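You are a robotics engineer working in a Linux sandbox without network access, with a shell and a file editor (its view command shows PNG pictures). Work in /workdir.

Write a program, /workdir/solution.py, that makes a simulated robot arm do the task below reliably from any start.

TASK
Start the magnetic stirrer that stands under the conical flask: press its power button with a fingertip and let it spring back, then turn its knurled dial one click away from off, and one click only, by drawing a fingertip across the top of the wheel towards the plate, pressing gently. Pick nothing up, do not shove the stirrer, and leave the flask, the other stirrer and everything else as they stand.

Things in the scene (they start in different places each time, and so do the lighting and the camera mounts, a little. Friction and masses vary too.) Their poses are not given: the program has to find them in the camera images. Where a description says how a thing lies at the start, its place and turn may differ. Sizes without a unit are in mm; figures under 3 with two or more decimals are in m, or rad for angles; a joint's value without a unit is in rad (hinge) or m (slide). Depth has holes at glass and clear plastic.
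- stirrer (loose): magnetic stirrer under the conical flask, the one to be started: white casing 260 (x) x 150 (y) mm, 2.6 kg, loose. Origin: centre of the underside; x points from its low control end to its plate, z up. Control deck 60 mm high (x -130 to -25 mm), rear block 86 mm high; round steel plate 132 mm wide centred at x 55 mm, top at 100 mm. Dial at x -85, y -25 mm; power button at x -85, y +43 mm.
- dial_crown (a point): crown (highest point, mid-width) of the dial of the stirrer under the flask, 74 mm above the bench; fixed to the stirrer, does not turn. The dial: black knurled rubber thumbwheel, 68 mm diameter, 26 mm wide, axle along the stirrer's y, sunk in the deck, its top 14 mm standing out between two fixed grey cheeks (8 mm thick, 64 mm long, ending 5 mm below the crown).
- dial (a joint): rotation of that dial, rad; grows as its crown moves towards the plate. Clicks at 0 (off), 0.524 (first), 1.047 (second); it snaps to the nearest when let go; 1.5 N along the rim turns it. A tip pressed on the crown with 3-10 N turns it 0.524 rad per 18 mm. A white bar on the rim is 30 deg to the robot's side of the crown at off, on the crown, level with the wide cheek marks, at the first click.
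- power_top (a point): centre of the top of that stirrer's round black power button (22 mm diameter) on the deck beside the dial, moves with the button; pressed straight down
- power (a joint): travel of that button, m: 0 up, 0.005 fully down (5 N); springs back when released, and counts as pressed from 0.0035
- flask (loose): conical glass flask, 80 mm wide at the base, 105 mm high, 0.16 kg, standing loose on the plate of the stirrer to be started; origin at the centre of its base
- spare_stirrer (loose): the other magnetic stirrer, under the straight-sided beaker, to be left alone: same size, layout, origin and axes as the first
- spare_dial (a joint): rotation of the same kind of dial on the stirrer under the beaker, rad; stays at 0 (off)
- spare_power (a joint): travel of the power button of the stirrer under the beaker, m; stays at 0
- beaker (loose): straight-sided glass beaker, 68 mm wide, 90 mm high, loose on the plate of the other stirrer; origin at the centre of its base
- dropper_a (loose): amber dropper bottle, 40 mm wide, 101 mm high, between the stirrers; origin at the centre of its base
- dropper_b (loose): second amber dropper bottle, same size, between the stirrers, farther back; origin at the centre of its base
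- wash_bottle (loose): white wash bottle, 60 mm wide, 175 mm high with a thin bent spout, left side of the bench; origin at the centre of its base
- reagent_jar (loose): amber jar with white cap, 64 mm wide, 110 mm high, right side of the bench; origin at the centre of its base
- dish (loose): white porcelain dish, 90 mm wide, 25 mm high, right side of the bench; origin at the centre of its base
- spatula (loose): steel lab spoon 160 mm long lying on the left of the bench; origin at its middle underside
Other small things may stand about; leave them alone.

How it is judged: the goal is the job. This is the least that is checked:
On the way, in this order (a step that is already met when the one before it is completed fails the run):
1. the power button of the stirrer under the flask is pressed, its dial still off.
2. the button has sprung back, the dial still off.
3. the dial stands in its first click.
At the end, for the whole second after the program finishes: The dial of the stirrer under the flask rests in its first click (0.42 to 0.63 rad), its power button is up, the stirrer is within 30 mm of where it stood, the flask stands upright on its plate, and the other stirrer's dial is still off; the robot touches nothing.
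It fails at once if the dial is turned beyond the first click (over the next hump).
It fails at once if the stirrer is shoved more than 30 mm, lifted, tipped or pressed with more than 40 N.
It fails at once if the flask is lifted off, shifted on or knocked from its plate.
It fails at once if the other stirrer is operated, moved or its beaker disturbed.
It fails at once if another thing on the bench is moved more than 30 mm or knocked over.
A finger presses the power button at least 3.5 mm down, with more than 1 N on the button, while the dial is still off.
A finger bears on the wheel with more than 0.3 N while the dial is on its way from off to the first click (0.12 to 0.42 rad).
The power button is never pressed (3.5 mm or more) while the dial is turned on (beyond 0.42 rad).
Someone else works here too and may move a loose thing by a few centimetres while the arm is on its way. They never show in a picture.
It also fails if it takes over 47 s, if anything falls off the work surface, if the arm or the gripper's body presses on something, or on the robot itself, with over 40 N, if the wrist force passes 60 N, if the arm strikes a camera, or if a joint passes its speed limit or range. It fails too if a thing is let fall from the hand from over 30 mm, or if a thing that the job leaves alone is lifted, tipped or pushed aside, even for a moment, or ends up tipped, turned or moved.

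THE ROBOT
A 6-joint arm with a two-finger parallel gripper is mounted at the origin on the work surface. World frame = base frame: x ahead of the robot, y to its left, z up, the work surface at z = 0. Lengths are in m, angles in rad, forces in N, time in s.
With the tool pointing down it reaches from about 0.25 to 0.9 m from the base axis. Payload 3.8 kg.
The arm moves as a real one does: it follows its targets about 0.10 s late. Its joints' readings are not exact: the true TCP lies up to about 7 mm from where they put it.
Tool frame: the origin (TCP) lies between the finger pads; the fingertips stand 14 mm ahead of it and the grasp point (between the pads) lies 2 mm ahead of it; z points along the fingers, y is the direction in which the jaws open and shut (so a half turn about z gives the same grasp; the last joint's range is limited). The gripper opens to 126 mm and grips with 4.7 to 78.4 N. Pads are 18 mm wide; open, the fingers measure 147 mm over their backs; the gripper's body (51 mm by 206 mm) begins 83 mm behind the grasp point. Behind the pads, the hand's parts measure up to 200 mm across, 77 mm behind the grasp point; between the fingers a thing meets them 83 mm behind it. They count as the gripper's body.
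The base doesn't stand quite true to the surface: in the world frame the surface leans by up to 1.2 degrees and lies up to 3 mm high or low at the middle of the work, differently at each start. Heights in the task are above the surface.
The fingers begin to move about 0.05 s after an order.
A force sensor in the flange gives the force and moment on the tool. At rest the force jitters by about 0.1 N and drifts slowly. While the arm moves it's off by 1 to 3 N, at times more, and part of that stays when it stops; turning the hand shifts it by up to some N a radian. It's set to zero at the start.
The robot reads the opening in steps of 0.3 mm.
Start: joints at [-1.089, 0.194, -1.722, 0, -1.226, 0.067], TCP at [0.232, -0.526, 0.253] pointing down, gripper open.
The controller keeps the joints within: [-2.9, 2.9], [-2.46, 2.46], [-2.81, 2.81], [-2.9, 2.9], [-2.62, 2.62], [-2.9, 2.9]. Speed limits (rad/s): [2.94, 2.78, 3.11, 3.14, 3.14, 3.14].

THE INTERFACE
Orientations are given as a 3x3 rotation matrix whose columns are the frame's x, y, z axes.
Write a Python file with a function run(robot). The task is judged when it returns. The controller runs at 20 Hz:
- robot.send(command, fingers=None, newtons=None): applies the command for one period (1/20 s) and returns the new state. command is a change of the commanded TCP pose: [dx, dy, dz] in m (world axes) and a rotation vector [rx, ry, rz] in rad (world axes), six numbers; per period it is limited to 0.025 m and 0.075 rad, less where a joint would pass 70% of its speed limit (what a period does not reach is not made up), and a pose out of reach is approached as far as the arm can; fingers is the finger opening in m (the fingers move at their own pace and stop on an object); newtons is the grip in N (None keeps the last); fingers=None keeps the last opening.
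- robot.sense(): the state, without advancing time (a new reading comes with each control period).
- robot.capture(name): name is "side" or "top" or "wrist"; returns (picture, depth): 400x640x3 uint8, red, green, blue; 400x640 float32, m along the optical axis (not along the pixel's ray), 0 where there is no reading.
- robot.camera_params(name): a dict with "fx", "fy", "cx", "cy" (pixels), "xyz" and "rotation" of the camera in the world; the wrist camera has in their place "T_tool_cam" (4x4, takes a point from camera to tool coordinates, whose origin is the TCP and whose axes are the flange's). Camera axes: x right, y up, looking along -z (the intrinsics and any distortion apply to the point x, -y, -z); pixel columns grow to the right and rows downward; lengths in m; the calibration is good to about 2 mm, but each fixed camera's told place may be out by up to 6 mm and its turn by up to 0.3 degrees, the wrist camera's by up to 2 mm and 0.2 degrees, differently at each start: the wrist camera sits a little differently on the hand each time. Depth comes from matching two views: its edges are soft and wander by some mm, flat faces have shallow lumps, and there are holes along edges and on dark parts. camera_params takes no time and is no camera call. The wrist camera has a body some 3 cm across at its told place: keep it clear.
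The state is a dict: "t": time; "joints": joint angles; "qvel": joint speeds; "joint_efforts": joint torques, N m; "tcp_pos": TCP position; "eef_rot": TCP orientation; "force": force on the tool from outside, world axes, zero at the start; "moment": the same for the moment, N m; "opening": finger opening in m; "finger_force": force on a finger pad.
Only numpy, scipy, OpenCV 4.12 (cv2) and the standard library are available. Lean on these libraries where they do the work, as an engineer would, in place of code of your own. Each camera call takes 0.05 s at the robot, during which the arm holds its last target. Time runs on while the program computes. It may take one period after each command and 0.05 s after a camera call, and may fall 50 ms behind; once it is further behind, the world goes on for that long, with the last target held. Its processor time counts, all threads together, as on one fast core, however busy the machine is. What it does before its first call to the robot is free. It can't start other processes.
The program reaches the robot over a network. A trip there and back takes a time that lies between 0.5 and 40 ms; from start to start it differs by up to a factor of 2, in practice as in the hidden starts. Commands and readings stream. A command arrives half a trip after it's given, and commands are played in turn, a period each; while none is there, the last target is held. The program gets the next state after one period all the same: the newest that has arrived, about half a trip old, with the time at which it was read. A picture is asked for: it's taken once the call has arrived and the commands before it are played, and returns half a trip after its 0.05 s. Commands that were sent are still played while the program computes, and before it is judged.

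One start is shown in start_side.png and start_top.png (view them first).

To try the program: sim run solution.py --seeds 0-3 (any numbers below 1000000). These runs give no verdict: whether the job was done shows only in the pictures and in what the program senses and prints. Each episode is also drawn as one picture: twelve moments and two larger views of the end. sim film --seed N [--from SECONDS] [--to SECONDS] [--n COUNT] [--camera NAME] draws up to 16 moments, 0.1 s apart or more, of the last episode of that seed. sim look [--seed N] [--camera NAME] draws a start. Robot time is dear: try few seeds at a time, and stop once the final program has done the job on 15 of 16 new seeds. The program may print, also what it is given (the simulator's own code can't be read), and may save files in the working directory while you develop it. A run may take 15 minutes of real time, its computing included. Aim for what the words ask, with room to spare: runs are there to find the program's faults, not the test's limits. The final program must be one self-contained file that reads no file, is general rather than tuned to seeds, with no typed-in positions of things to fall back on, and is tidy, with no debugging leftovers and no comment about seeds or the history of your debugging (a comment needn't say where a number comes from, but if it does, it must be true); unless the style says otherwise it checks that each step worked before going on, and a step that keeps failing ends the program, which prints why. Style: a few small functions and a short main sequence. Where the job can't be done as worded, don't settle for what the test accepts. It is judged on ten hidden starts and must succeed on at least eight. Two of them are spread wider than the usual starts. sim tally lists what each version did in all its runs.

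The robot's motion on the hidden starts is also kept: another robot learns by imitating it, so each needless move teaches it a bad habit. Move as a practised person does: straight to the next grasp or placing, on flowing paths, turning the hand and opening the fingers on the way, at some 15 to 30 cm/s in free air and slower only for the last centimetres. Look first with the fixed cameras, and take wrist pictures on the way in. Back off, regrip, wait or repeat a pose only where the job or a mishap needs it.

View /workdir/start_side.png

View /workdir/start_top.png

```bash
cd /workdir; ls -la; sim --help; sim run --help; sim look --help; sim film --help; python3 -V; nproc
```

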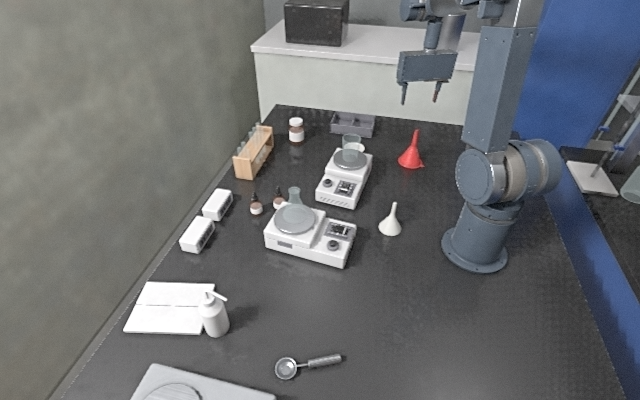

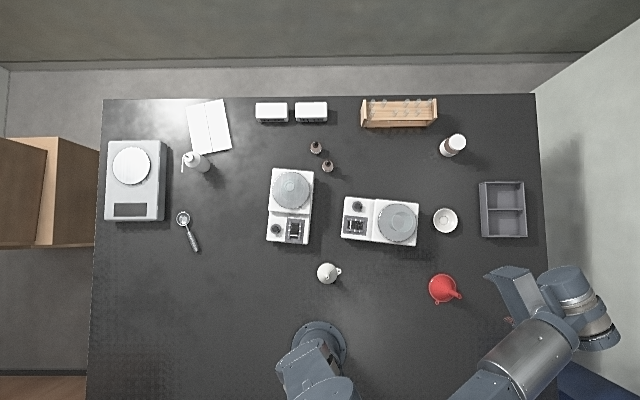

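```text
total 688
drwxr-xr-x  3 agent agent   4096 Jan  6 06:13 .
drwxr-xr-x 23 root  root    4096 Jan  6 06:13 ..
drwxr-xr-x  2 agent agent   4096 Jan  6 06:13 pics
-rw-r--r--  1 agent agent 350228 Jan  1  1970 start_side.png
-rw-r--r--  1 agent agent 335998 Jan  1  1970 start_top.png
usage: sim [-h] {run,look,film,tally} ...

positional arguments:
  {run,look,film,tally}

options:
  -h, --help            show this help message and exit
usage: sim run [-h] [--seeds SEEDS] [--film] program

positional arguments:
  program

options:
  -h, --help     show this help message and exit
  --seeds SEEDS
  --film
usage: sim look [-h] [--seed SEED] [--camera CAMERA]

options:
  -h, --help       show this help message and exit
  --seed SEED
  --camera CAMERA
usage: sim film [-h] [--seed SEED] [--from START] [--to STOP] [--n N]
                [--camera CAMERA]

options:
  -h, --help       show this help message and exit
  --seed SEED
  --from START
  --to STOP
  --n N
  --camera CAMERA
Python 3.13.15
4
```

```bash
cd /workdir; for s in 0 1 2 3; do sim look --seed $s; done; sim look --seed 0 --camera wrist; ls pics; sim tally
```

```text
picture: /workdir/pics/look_1.png
picture: /workdir/pics/look_2.png
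picture: /workdir/pics/look_3.png
picture: /workdir/pics/look_4.png
picture: /workdir/pics/look_5.png
look_1.png
look_2.png
look_3.png
look_4.png
look_5.png
no runs yet
```

View /workdir/pics/look_1.png

View /workdir/pics/look_2.png

View /workdir/pics/look_3.png

View /workdir/pics/look_5.png

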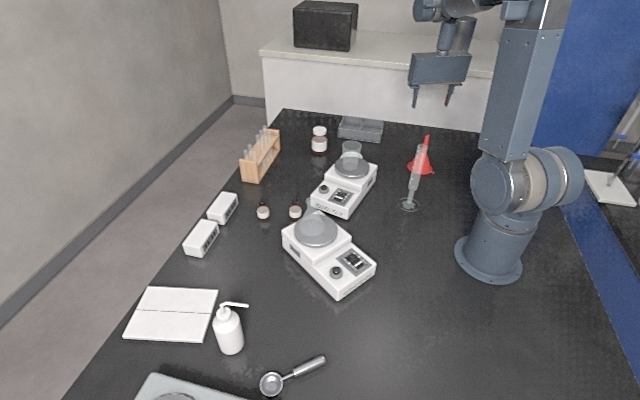

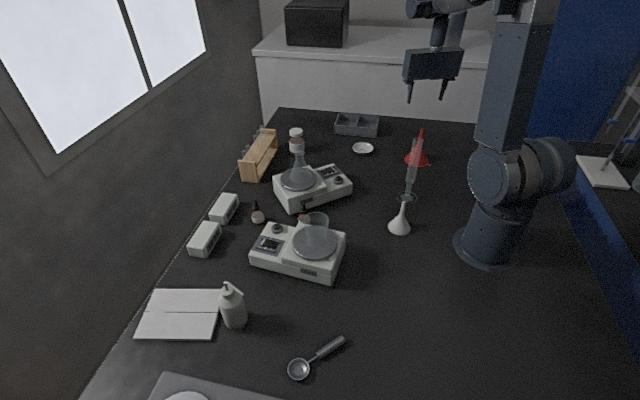

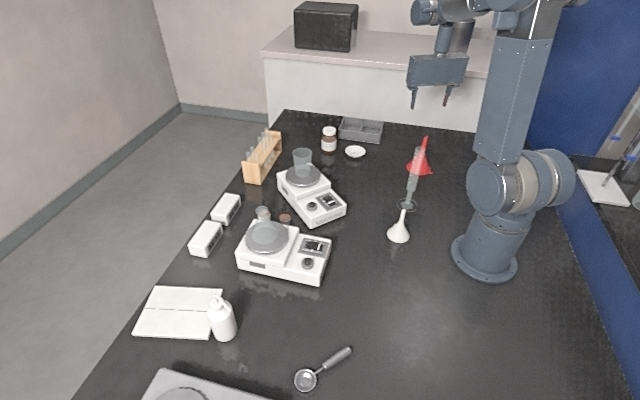

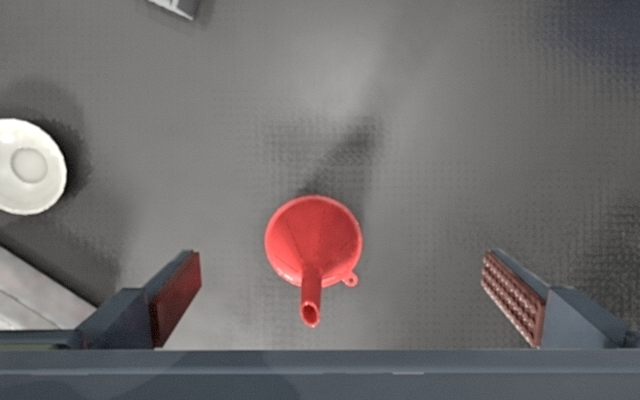

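```bash
cd /workdir; mkdir -p data; cat > grab.py <<'E'
import numpy as np, pickle, os, time
def run(robot):
    d={'state':robot.sense()}
    for n in ('top','side','wrist'):
        d[n]=robot.capture(n); d[n+'_p']=robot.camera_params(n)
    k=len(os.listdir('/workdir/data'))
    name='/workdir/data/g_%d.pkl'%int(time.time()*1000)
    pickle.dump(d,open(name,'wb'))
    print(name)
    if k==0: print(d['state'],d['top_p'],d['side_p'],d['wrist_p'])
E
time sim run grab.py --seeds 0-7; ls data pics
```

```text
seed 0: ran (1.46 s)
  peaks (forces smoothed over 0.04 s; joint_speed as a share of its limit): {'wrist_N': 0.02, 'joint_speed': 0.0}
  printed:
    /workdir/data/g_1799216065133.pkl
seed 1: ran (1.46 s)
  peaks (forces smoothed over 0.04 s; joint_speed as a share of its limit): {'wrist_N': 0.04, 'joint_speed': 0.0}
  printed:
    /workdir/data/g_1799216065269.pkl
seed 2: ran (1.45 s)
  peaks (forces smoothed over 0.04 s; joint_speed as a share of its limit): {'wrist_N': 0.02, 'joint_speed': 0.0}
  printed:
    /workdir/data/g_1799216065116.pkl
seed 3: ran (1.46 s)
  peaks (forces smoothed over 0.04 s; joint_speed as a share of its limit): {'wrist_N': 0.08, 'joint_speed': 0.0}
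  printed:
    /workdir/data/g_1799216065107.pkl
    {'t': 0.0, 'joints': array([-1.08876706e+00,  1.94226007e-01, -1.72329929e+00,  8.47939000e-05,
           -1.22564285e+00,  6.71992023e-02]), 'qvel': array([-0.00119389,  0.00135154,  0.01085437,  0.0008737 , -0.00037769,
           -0.00125622]), 'joint_efforts': array([-6.54173701e-01, -3.44256095e+01,  3.42281677e+01, -9.40187054e-01,
            3.53799654e-03, -4.96069218e-04]), 'tcp_pos': array([ 0.23153819, -0.5257995 ,  0.25165663]), 'eef_rot': array([[ 4.03007580e-01, -9.15196402e-01, -6.59658530e-04],
           [-9.15195281e-01, -4.03008119e-01,  1.43295674e-03],
           [-1.57728460e-03,  2.62239438e-05, -9.99998756e-01]]), 'force': array([0., 0., 0.]), 'moment': array([-0.0042961 ,  0.00067289,  0.00327502]), 'finger_force': 0.0, 'opening': 0.12603999999999999} {'fx': 326.1035134135773, 'fy': 326.1035134135773, 'cx': 318.5118297677474, 'cy': 197.33154567455347, 'xyz': array([ 0.39752086, -0.02800854,  1.24000618]), 'rotation': array([[ 0.02352287,  0.99252547, -0.1197492 ],
           [-0.99963796,  0.02178642, -0.01578949],
           [-0.01306256,  0.12007726,  0.99267861]])} {'fx': 344.67862791236405, 'fy': 344.67862791236405, 'cx': 314.98434597304316, 'cy': 199.31055086598272, 'xyz': array([0.31531725, 0.8365053 , 0.81835235]), 'rotation': array([[-0.97025723,  0.14096551, -0.19679847],
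           [-0.24176386, -0.60555743,  0.75818892],
           [-0.01229429,  0.78321704,  0.62162683]])} {'fx': 425.9566710649294, 'fy': 425.9566710649294, 'cx': 324.4561807244659, 'cy': 204.26146368013306, 'T_tool_cam': array([[-1.92992081e-03,  9.68285185e-01,  2.49840102e-01,
             7.41593427e-02],
           [ 9.99998084e-01,  1.78710757e-03,  7.98460017e-04,
            -7.01646488e-03],
           [ 3.26645868e-04,  2.49841165e-01, -9.68286779e-01,
            -1.65311158e-01],
           [ 0.00000000e+00,  0.00000000e+00,  0.00000000e+00,
             1.00000000e+00]])}
seed 4: ran (1.56 s, 0.1 s of it while the program computed)
  peaks (forces smoothed over 0.04 s; joint_speed as a share of its limit): {'wrist_N': 0.02, 'joint_speed': 0.0}
  printed:
    /workdir/data/g_1799216071499.pkl
seed 5: ran (1.46 s)
  peaks (forces smoothed over 0.04 s; joint_speed as a share of its limit): {'wrist_N': 0.06, 'joint_speed': 0.0}
  printed:
    /workdir/data/g_1799216071098.pkl
seed 6: ran (1.64 s, 0.18 s of it while the program computed)
  peaks (forces smoothed over 0.04 s; joint_speed as a share of its limit): {'wrist_N': 0.06, 'joint_speed': 0.0}
  printed:
    /workdir/data/g_1799216072897.pkl
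seed 7: ran (1.59 s, 0.13 s of it while the program computed)
  peaks (forces smoothed over 0.04 s; joint_speed as a share of its limit): {'wrist_N': 0.03, 'joint_speed': 0.0}
  printed:
    /workdir/data/g_1799216072884.pkl
8 run
data:
g_1799216065107.pkl
g_1799216065116.pkl
g_1799216065133.pkl
g_1799216065269.pkl
g_1799216071098.pkl
g_1799216071499.pkl
g_1799216072884.pkl
g_1799216072897.pkl

pics:
look_1.png
look_2.png
look_3.png
look_4.png
look_5.png

real	0m14.581s
user	0m0.029s
sys	0m0.008s
```

```bash
cd /workdir; cat > g.sh <<'E'
#!/bin/bash
sim run grab.py --seeds $1 | awk '/^seed/{s=$2; sub(":","",s)} /data\/g_/{print "mv "$1" data/s"s".pkl"}' | sh
E
chmod +x g.sh; cd data; i=0; for f in 65133 65269 65116 65107 71499 71098 72897 72884; do mv g_17992160$f.pkl s$i.pkl; i=$((i+1)); done; cd ..; ./g.sh 8-19; ls data
cat > v.py <<'E'
import pickle,numpy as np,cv2,sys
def cloud(depth,p):
    v,u=np.mgrid[:400,:640]
    P=np.stack([(u-p['cx'])/p['fx']*depth,-(v-p['cy'])/p['fy']*depth,-depth],-1)
    return P@p['rotation'].T+p['xyz']
rows=[]
for s in range(int(sys.argv[1]),int(sys.argv[2])):
    d=pickle.load(open(f'data/s{s}.pkl','rb')); r=[]
    for n,(x0,y0) in (('top',(230,120)),('side',(210,120))):
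        im,de=d[n]; P=cloud(de,d[n+'_p'])
        h=cv2.applyColorMap(np.clip((P[...,2]+.02)/.22*255,0,255).astype(np.uint8),cv2.COLORMAP_TURBO); h[de==0]=0
        for a in (im[...,::-1],h): r.append(cv2.resize(a[y0:y0+180,x0:x0+220],None,fx=2.2,fy=2.2,interpolation=cv2.INTER_NEAREST))
    rows.append(np.hstack(r))
cv2.imwrite('v.png',np.vstack(rows))
E
python3 v.py 0 4
```

View /workdir/v.png

```text
s0.pkl
s1.pkl
s10.pkl
s11.pkl
s12.pkl
s13.pkl
s14.pkl
s15.pkl
s16.pkl
s17.pkl
s18.pkl
s19.pkl
s2.pkl
s3.pkl
s4.pkl
s5.pkl
s6.pkl
s7.pkl
s8.pkl
s9.pkl
```

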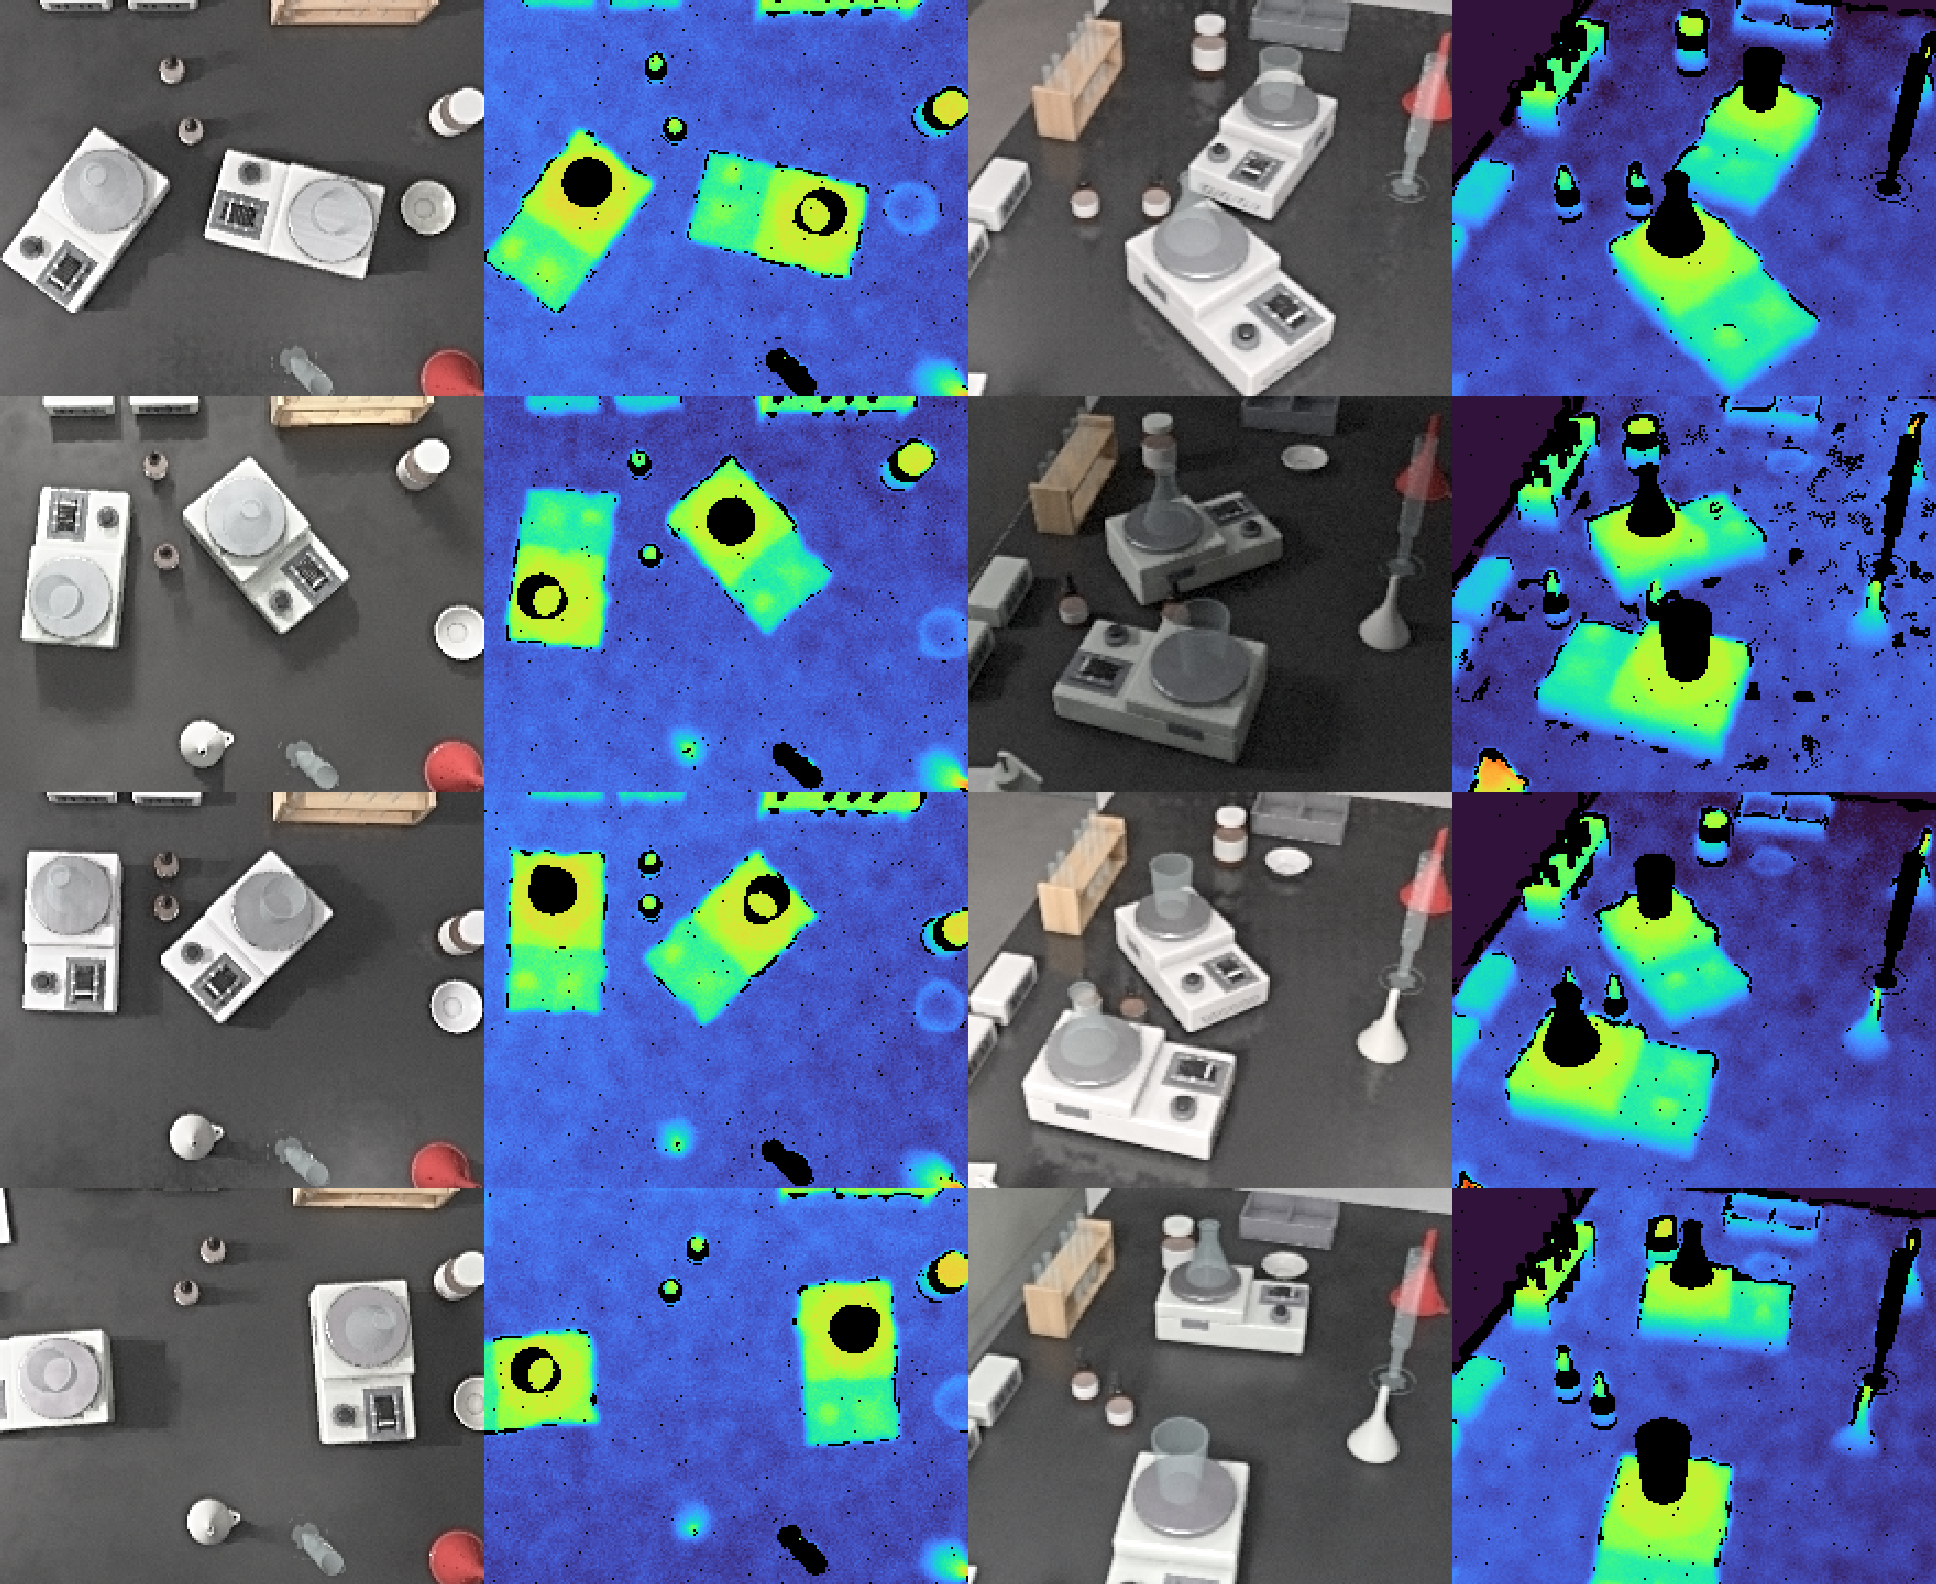

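```bash
cd /workdir; python3 - <<'E'
import pickle,numpy as np,cv2
ims=[pickle.load(open(f'data/s{s}.pkl','rb'))['top'][0][70:350,150:530,::-1] for s in range(20)]
cv2.imwrite('v.png',np.vstack([np.hstack(ims[i*5:i*5+5]) for i in range(4)]))
E
```

View /workdir/v.png

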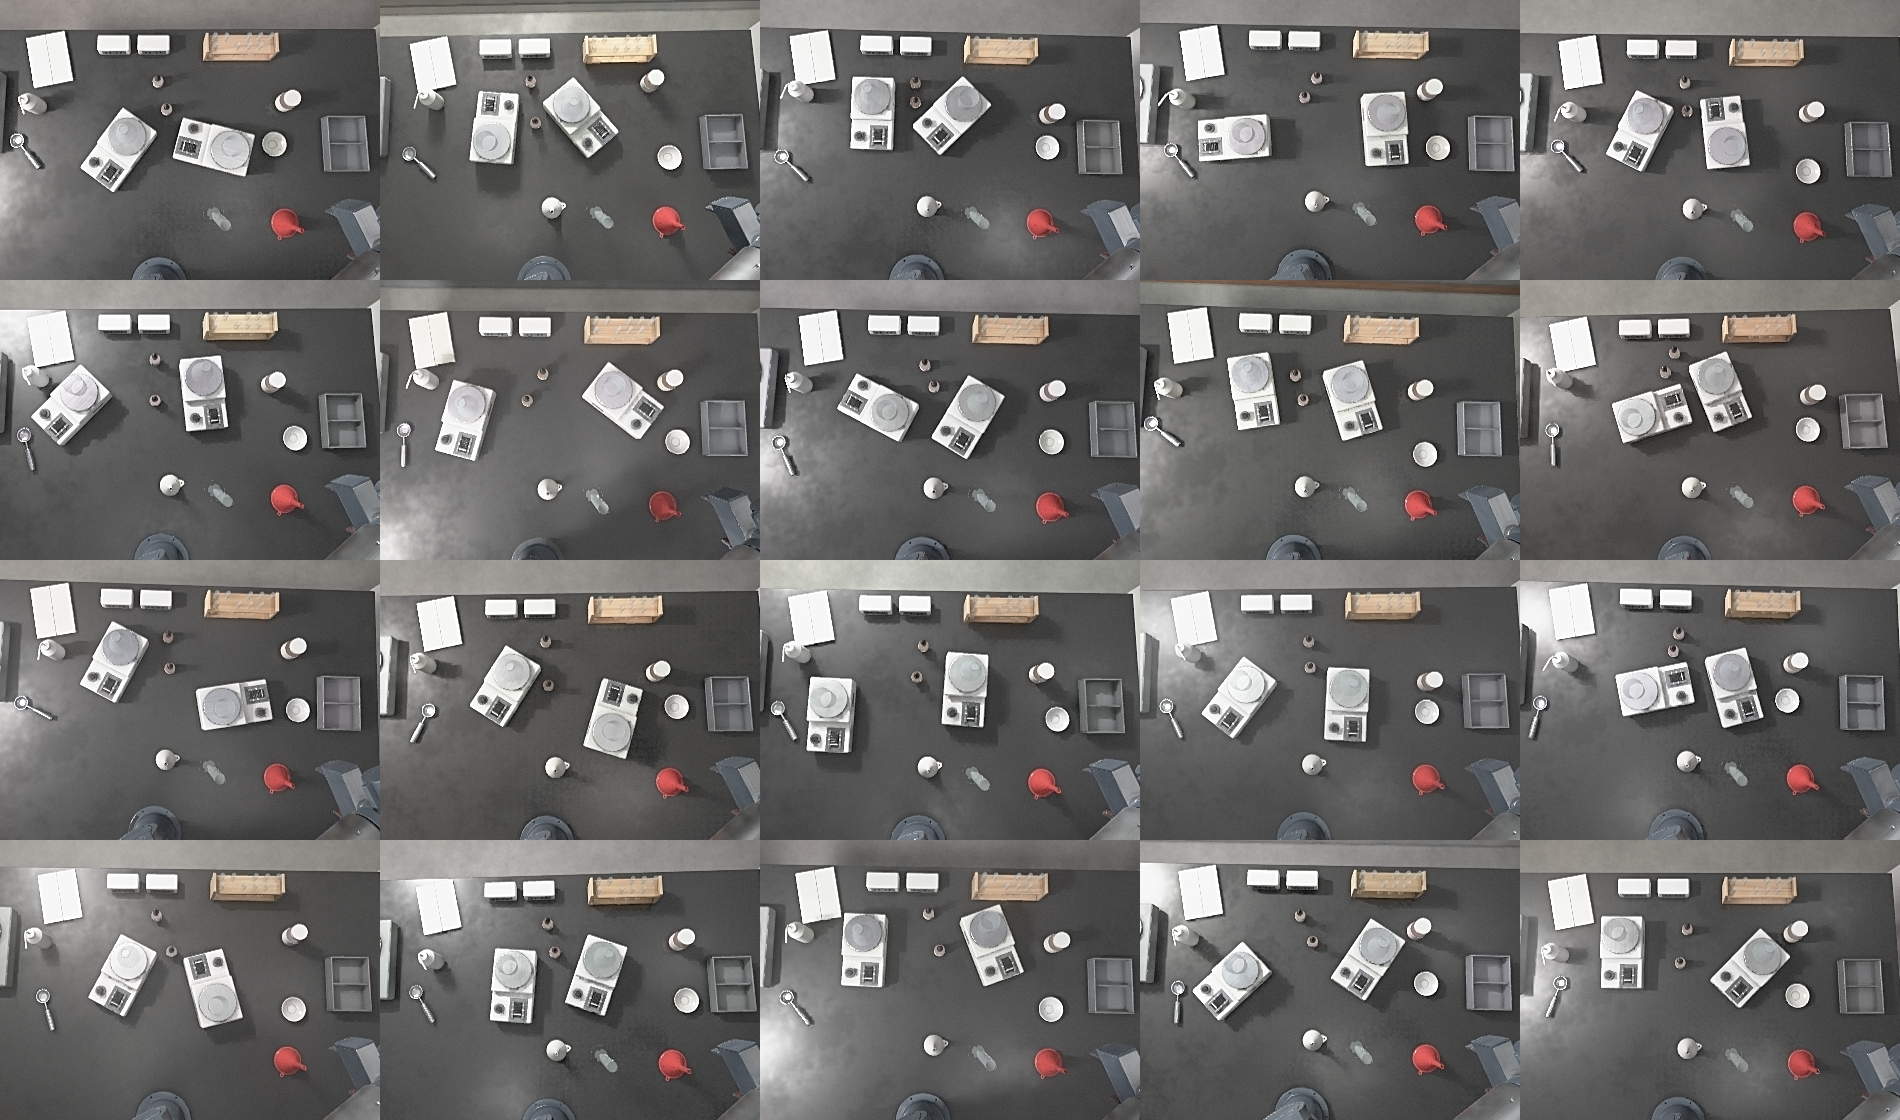

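```bash
cd /workdir; cat > coarse.py <<'E'
import cv2
import numpy as np
from scipy.spatial.transform import Rotation
cv2.setNumThreads(1)
CELL=0.006
MAP_MIN=np.array([0.10,-0.65]); MAP_SHAPE=(140,217)
def yaw_matrix(a): return Rotation.from_euler('z',a).as_matrix()
def cloud(depth,cam,step=1):
    v,u=np.nonzero(depth[::step,::step]>0); v=v*step;u=u*step
    d=depth[v,u]
    return np.column_stack([(u-cam['cx'])/cam['fx']*d,-(v-cam['cy'])/cam['fy']*d,-d])@cam['rotation'].T+cam['xyz']
def project(points,cam):
    p=(points-cam['xyz'])@cam['rotation']
    return np.stack([cam['cx']-cam['fx']*p[...,0]/p[...,2],cam['cy']+cam['fy']*p[...,1]/p[...,2]],-1)
def fit_bench(P):
    P=P[::7]; A=np.column_stack([P[:,:2],np.ones(len(P))]); c=np.zeros(3)
    for tol in (.03,.012,.006):
        k=np.abs(P[:,2]-A@c)<tol
        c=np.linalg.lstsq(A[k],P[k,2],rcond=None)[0]
    return c
def height_map(depth,cam):
    P=cloud(depth,cam)
    ij=np.rint((P[:,:2]-MAP_MIN)/CELL).astype(int)
    k=((ij>=0)&(ij<MAP_SHAPE)).all(1); P=P[k]; ij=ij[k]
    c=fit_bench(P)
    H=np.zeros(MAP_SHAPE,np.float32)
    np.maximum.at(H,tuple(ij.T),(P[:,2]-P[:,:2]@c[:2]-c[2]).astype(np.float32))
    return H,c
def template(yaw):
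    g=np.arange(-28,29)*CELL
    X,Y=np.meshgrid(g,g,indexing='ij')
    x=X*np.cos(yaw)+Y*np.sin(yaw); y=-X*np.sin(yaw)+Y*np.cos(yaw)
    r=np.hypot(x-.055,y)
    h=np.where(r<.066,.1,np.where(x>-.025,.086,.063))*((abs(x)<.13)&(abs(y)<.075))
    m=(abs(x)<.145)&(abs(y)<.09)&(r>.058)
    return h.astype(np.float32),m.astype(np.float32)
def find(H):
    H=np.minimum(H,.11)
    yaws=np.radians(np.arange(0,360,6))
    C=[]
    for a in yaws:
        t,m=template(a)
        C.append(cv2.matchTemplate(H,t,cv2.TM_SQDIFF,mask=m)/m.sum())
    C=np.array(C); out=[]
    for _ in range(3):
        k,i,j=np.unravel_index(C.argmin(),C.shape)
        out.append((MAP_MIN+(np.array([i,j])+28)*CELL,yaws[k],np.sqrt(C[k,i,j])))
        C[:,max(i-20,0):i+21,max(j-20,0):j+21]=np.inf
    return out
def hole_share(depth,cam,pts):
    uv=np.rint(project(pts,cam)).astype(int)
    return (depth[uv[:,1].clip(0,399),uv[:,0].clip(0,639)]==0).mean()
if __name__=='__main__':
    import pickle,time
    for s in range(20):
        d=pickle.load(open(f'data/s{s}.pkl','rb')); t=time.process_time()
        H,c=height_map(d['top'][1],d['top_p']); o=find(H)
        print(s,round(time.process_time()-t,3),c.round(4),[(p.round(3).tolist(),int(np.degrees(a)),round(float(e),4)) for p,a,e in o])
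        # silhouette widths
        for p,a,e in o[:2]:
            cam=d['side_p']; ctr=np.append(p,p@c[:2]+c[2])+yaw_matrix(a)@[.055,0,0]
            lat=np.cross(ctr-cam['xyz'],[0,0,1]); lat/=np.linalg.norm(lat)
            w=[hole_share(d['side'][1],cam,ctr+[0,0,z]+np.linspace(-.065,.065,66)[:,None]*lat)*130 for z in np.arange(.1,.25,.015)]
            g=np.mgrid[-.066:.066:.003,-.066:.066:.003].reshape(2,-1).T; g=g[np.hypot(*g.T)<.066]
            print('    ',np.round(w).astype(int), round(hole_share(d['top'][1],d['top_p'],ctr+np.column_stack([g,np.full(len(g),.1)])),2))
E
python3 coarse.py; python3 - <<'E'
import pickle,numpy as np
from coarse import *
d=pickle.load(open('/workdir/data/s0.pkl','rb'))
for z in (0,.15,.2,.25): print(z,project(np.array([[.235,-.2,z]]),d['side_p']),project(np.array([[.235,-.2,z]]),d['top_p']))
E
```

```text
0 1.339 [-0.0005  0.0125  0.0066] [([0.484, 0.142], 324, 0.0167), ([0.49, -0.194], 258, 0.0194), ([0.538, -0.068], 59, 0.048)]
     [79 75 97 53 73 57 32 43 16  8] 0.37
     [67 73 65 63 63 65 45  0  0 24] 0.21
1 1.145 [-0.0173  0.0041  0.0107] [([0.592, -0.134], 42, 0.019), ([0.562, 0.178], 174, 0.0196), ([0.688, 0.166], 354, 0.0484)]
     [73 77 71 97 45 33 28 43 10 14] 0.36
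     [53 55 57 59 69 65 81 83 41 18] 0.22
2 1.182 [0.0074 0.0148 0.0023] [([0.61, 0.172], 0, 0.0194), ([0.61, -0.116], 312, 0.0235), ([0.736, 0.178], 186, 0.0483)]
     [77 75 65 79 73 39 49 33  8  8] 0.37
     [59 75 69 63 63 63 65  0  2  2] 0.26
3 1.126 [ 0.0198  0.0027 -0.0067] [([0.496, 0.262], 276, 0.0172), ([0.538, -0.284], 6, 0.0194), ([0.484, 0.388], 96, 0.0461)]
     [57 61 61 75 63 67 65 53  0  8] 0.23
     [ 77  89 102  49  85  77  51  61  26  10] 0.38
4 1.355 [-0.0132 -0.0035  0.0009] [([0.55, -0.146], 186, 0.0193), ([0.55, 0.166], 336, 0.0199), ([0.676, -0.146], 348, 0.0488)]
     [39 53 65 83 61 59 65 71 35  0] 0.18
     [75 75 75 75 49 51 55 41 10  2] 0.38
5 1.329 [-0.0001  0.0183 -0.0045] [([0.598, -0.158], 6, 0.0199), ([0.562, 0.322], 312, 0.0254), ([0.472, -0.17], 186, 0.0487)]
     [69 79 77 83 61 37 39 53 45 14] 0.38
     [51 59 59 57 75 75 67 67 55 22] 0.25
6 1.378 [-0.0126 -0.0008  0.0066] [([0.514, 0.262], 348, 0.0188), ([0.592, -0.308], 54, 0.0192), ([0.562, -0.434], 312, 0.0479)]
     [77 75 81 75 55 47 49 61 35 37] 0.39
     [55 65 69 87 91 81 73 59 37 47] 0.27
7 1.335 [ 0.0136  0.0158 -0.0134] [([0.526, -0.152], 330, 0.0191), ([0.556, 0.172], 239, 0.0194), ([0.598, 0.298], 78, 0.0481)]
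     [71 91 79 83 45 41 41 37 39 51] 0.38
     [53 57 67 81 69 69 83 89 39  8] 0.2
8 1.43 [-0.0066 -0.0015  0.0029] [([0.586, -0.2], 18, 0.0183), ([0.616, 0.16], 12, 0.019), ([0.49, 0.136], 192, 0.0481)]
     [ 51  57  57 108  85  75  67  49  37  33] 0.25
     [75 77 75 71 51 63 61 39 45  4] 0.38
9 1.328 [-0.0117 -0.0072  0.0028] [([0.556, 0.106], 108, 0.0193), ([0.622, -0.146], 18, 0.0197), ([0.574, -0.02], 276, 0.0451)]
     [57 61 63 65 67 67 53 45  0  0] 0.21
     [ 75 100  85  41  35  28  33   0   4  10] 0.37
10 1.37 [-0.0142  0.0111  0.0073] [([0.484, -0.278], 102, 0.0178), ([0.628, 0.166], 330, 0.0201), ([0.496, -0.404], 276, 0.0453)]
     [59 59 81 69 73 95 65  6  0  0] 0.2
     [83 77 67 53 43 49 55 37  4 14] 0.38
11 1.318 [ 0.0045 -0.0074 -0.0052] [([0.448, -0.248], 162, 0.0174), ([0.562, 0.148], 330, 0.0194), ([0.574, -0.308], 312, 0.0486)]
     [55 61 63 75 65 63 67 30  0  0] 0.2
     [71 83 83 83 91 43 32 35 32  2] 0.38
12 1.474 [ 0.016  -0.0063 -0.0115] [([0.55, -0.164], 0, 0.0217), ([0.46, 0.322], 0, 0.0237), ([0.676, -0.17], 174, 0.0487)]
     [57 81 98 81 53 83 32 32 65 45] 0.37
     [57 57 59 63 67 71 69 61 47  0] 0.3
13 1.183 [-0.008   0.006   0.0077] [([0.496, -0.158], 354, 0.0194), ([0.52, 0.232], 324, 0.0221), ([0.37, -0.146], 174, 0.0478)]
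     [85 81 87 65 41 28 51 37  6 57] 0.36
     [55 55 69 81 71 65 63 53  4 30] 0.24
14 1.193 [ 0.0097 -0.0086 -0.008 ] [([0.526, 0.094], 102, 0.0187), ([0.538, -0.194], 18, 0.0204), ([0.556, -0.032], 282, 0.0443)]
     [55 55 63 59 67 67 67 69 32 28] 0.2
     [ 75  75  67 110  81  69  53  89  73  16] 0.37
15 1.134 [0.0008 0.018  0.0022] [([0.478, -0.17], 192, 0.02), ([0.514, 0.16], 330, 0.0202), ([0.604, -0.134], 12, 0.0486)]
     [59 67 79 61 69 77 55  0  0  0] 0.18
     [77 83 73 57 47 41 37 33 16  0] 0.36
16 1.276 [-0.0021 -0.0114 -0.0021] [([0.538, -0.188], 342, 0.0194), ([0.508, 0.112], 354, 0.0219), ([0.382, 0.124], 174, 0.0475)]
     [65 75 98 81 53 37 45 32 37 47] 0.37
     [55 55 57 79 89 67 65 53  6 20] 0.21
17 1.065 [0.003  0.0184 0.005 ] [([0.604, 0.226], 0, 0.0201), ([0.628, -0.23], 18, 0.0223), ([0.478, 0.238], 174, 0.0477)]
     [77 73 77 63 47 49 30 32 33  0] 0.38
     [ 55  57  67 100  59  67  69  55  18  14] 0.28
18 1.211 [ 0.0179  0.0064 -0.0098] [([0.574, -0.224], 324, 0.0195), ([0.478, 0.274], 312, 0.0239), ([0.448, -0.194], 192, 0.0501)]
     [95 93 63 49 79 73 37 37 43 10] 0.38
     [55 61 61 77 69 71 71 59 35  2] 0.26
19 1.329 [ 0.0124  0.012  -0.0105] [([0.568, -0.26], 318, 0.0199), ([0.628, 0.214], 0, 0.0257), ([0.502, 0.22], 174, 0.0493)]
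     [61 77 85 65 73 77 26 28 22 10] 0.39
     [47 53 67 79 75 63 65 67 49 14] 0.29
0 [[411.67568897 203.75776906]] [[364.47947942 288.21616592]]
0.15 [[420.38847475 170.51066471]] [[370.63818637 295.34285505]]
0.2 [[423.62719179 158.15204991]] [[373.10316813 298.19526529]]
0.25 [[427.0579224  145.06073084]] [[375.82861901 301.34908335]]
```

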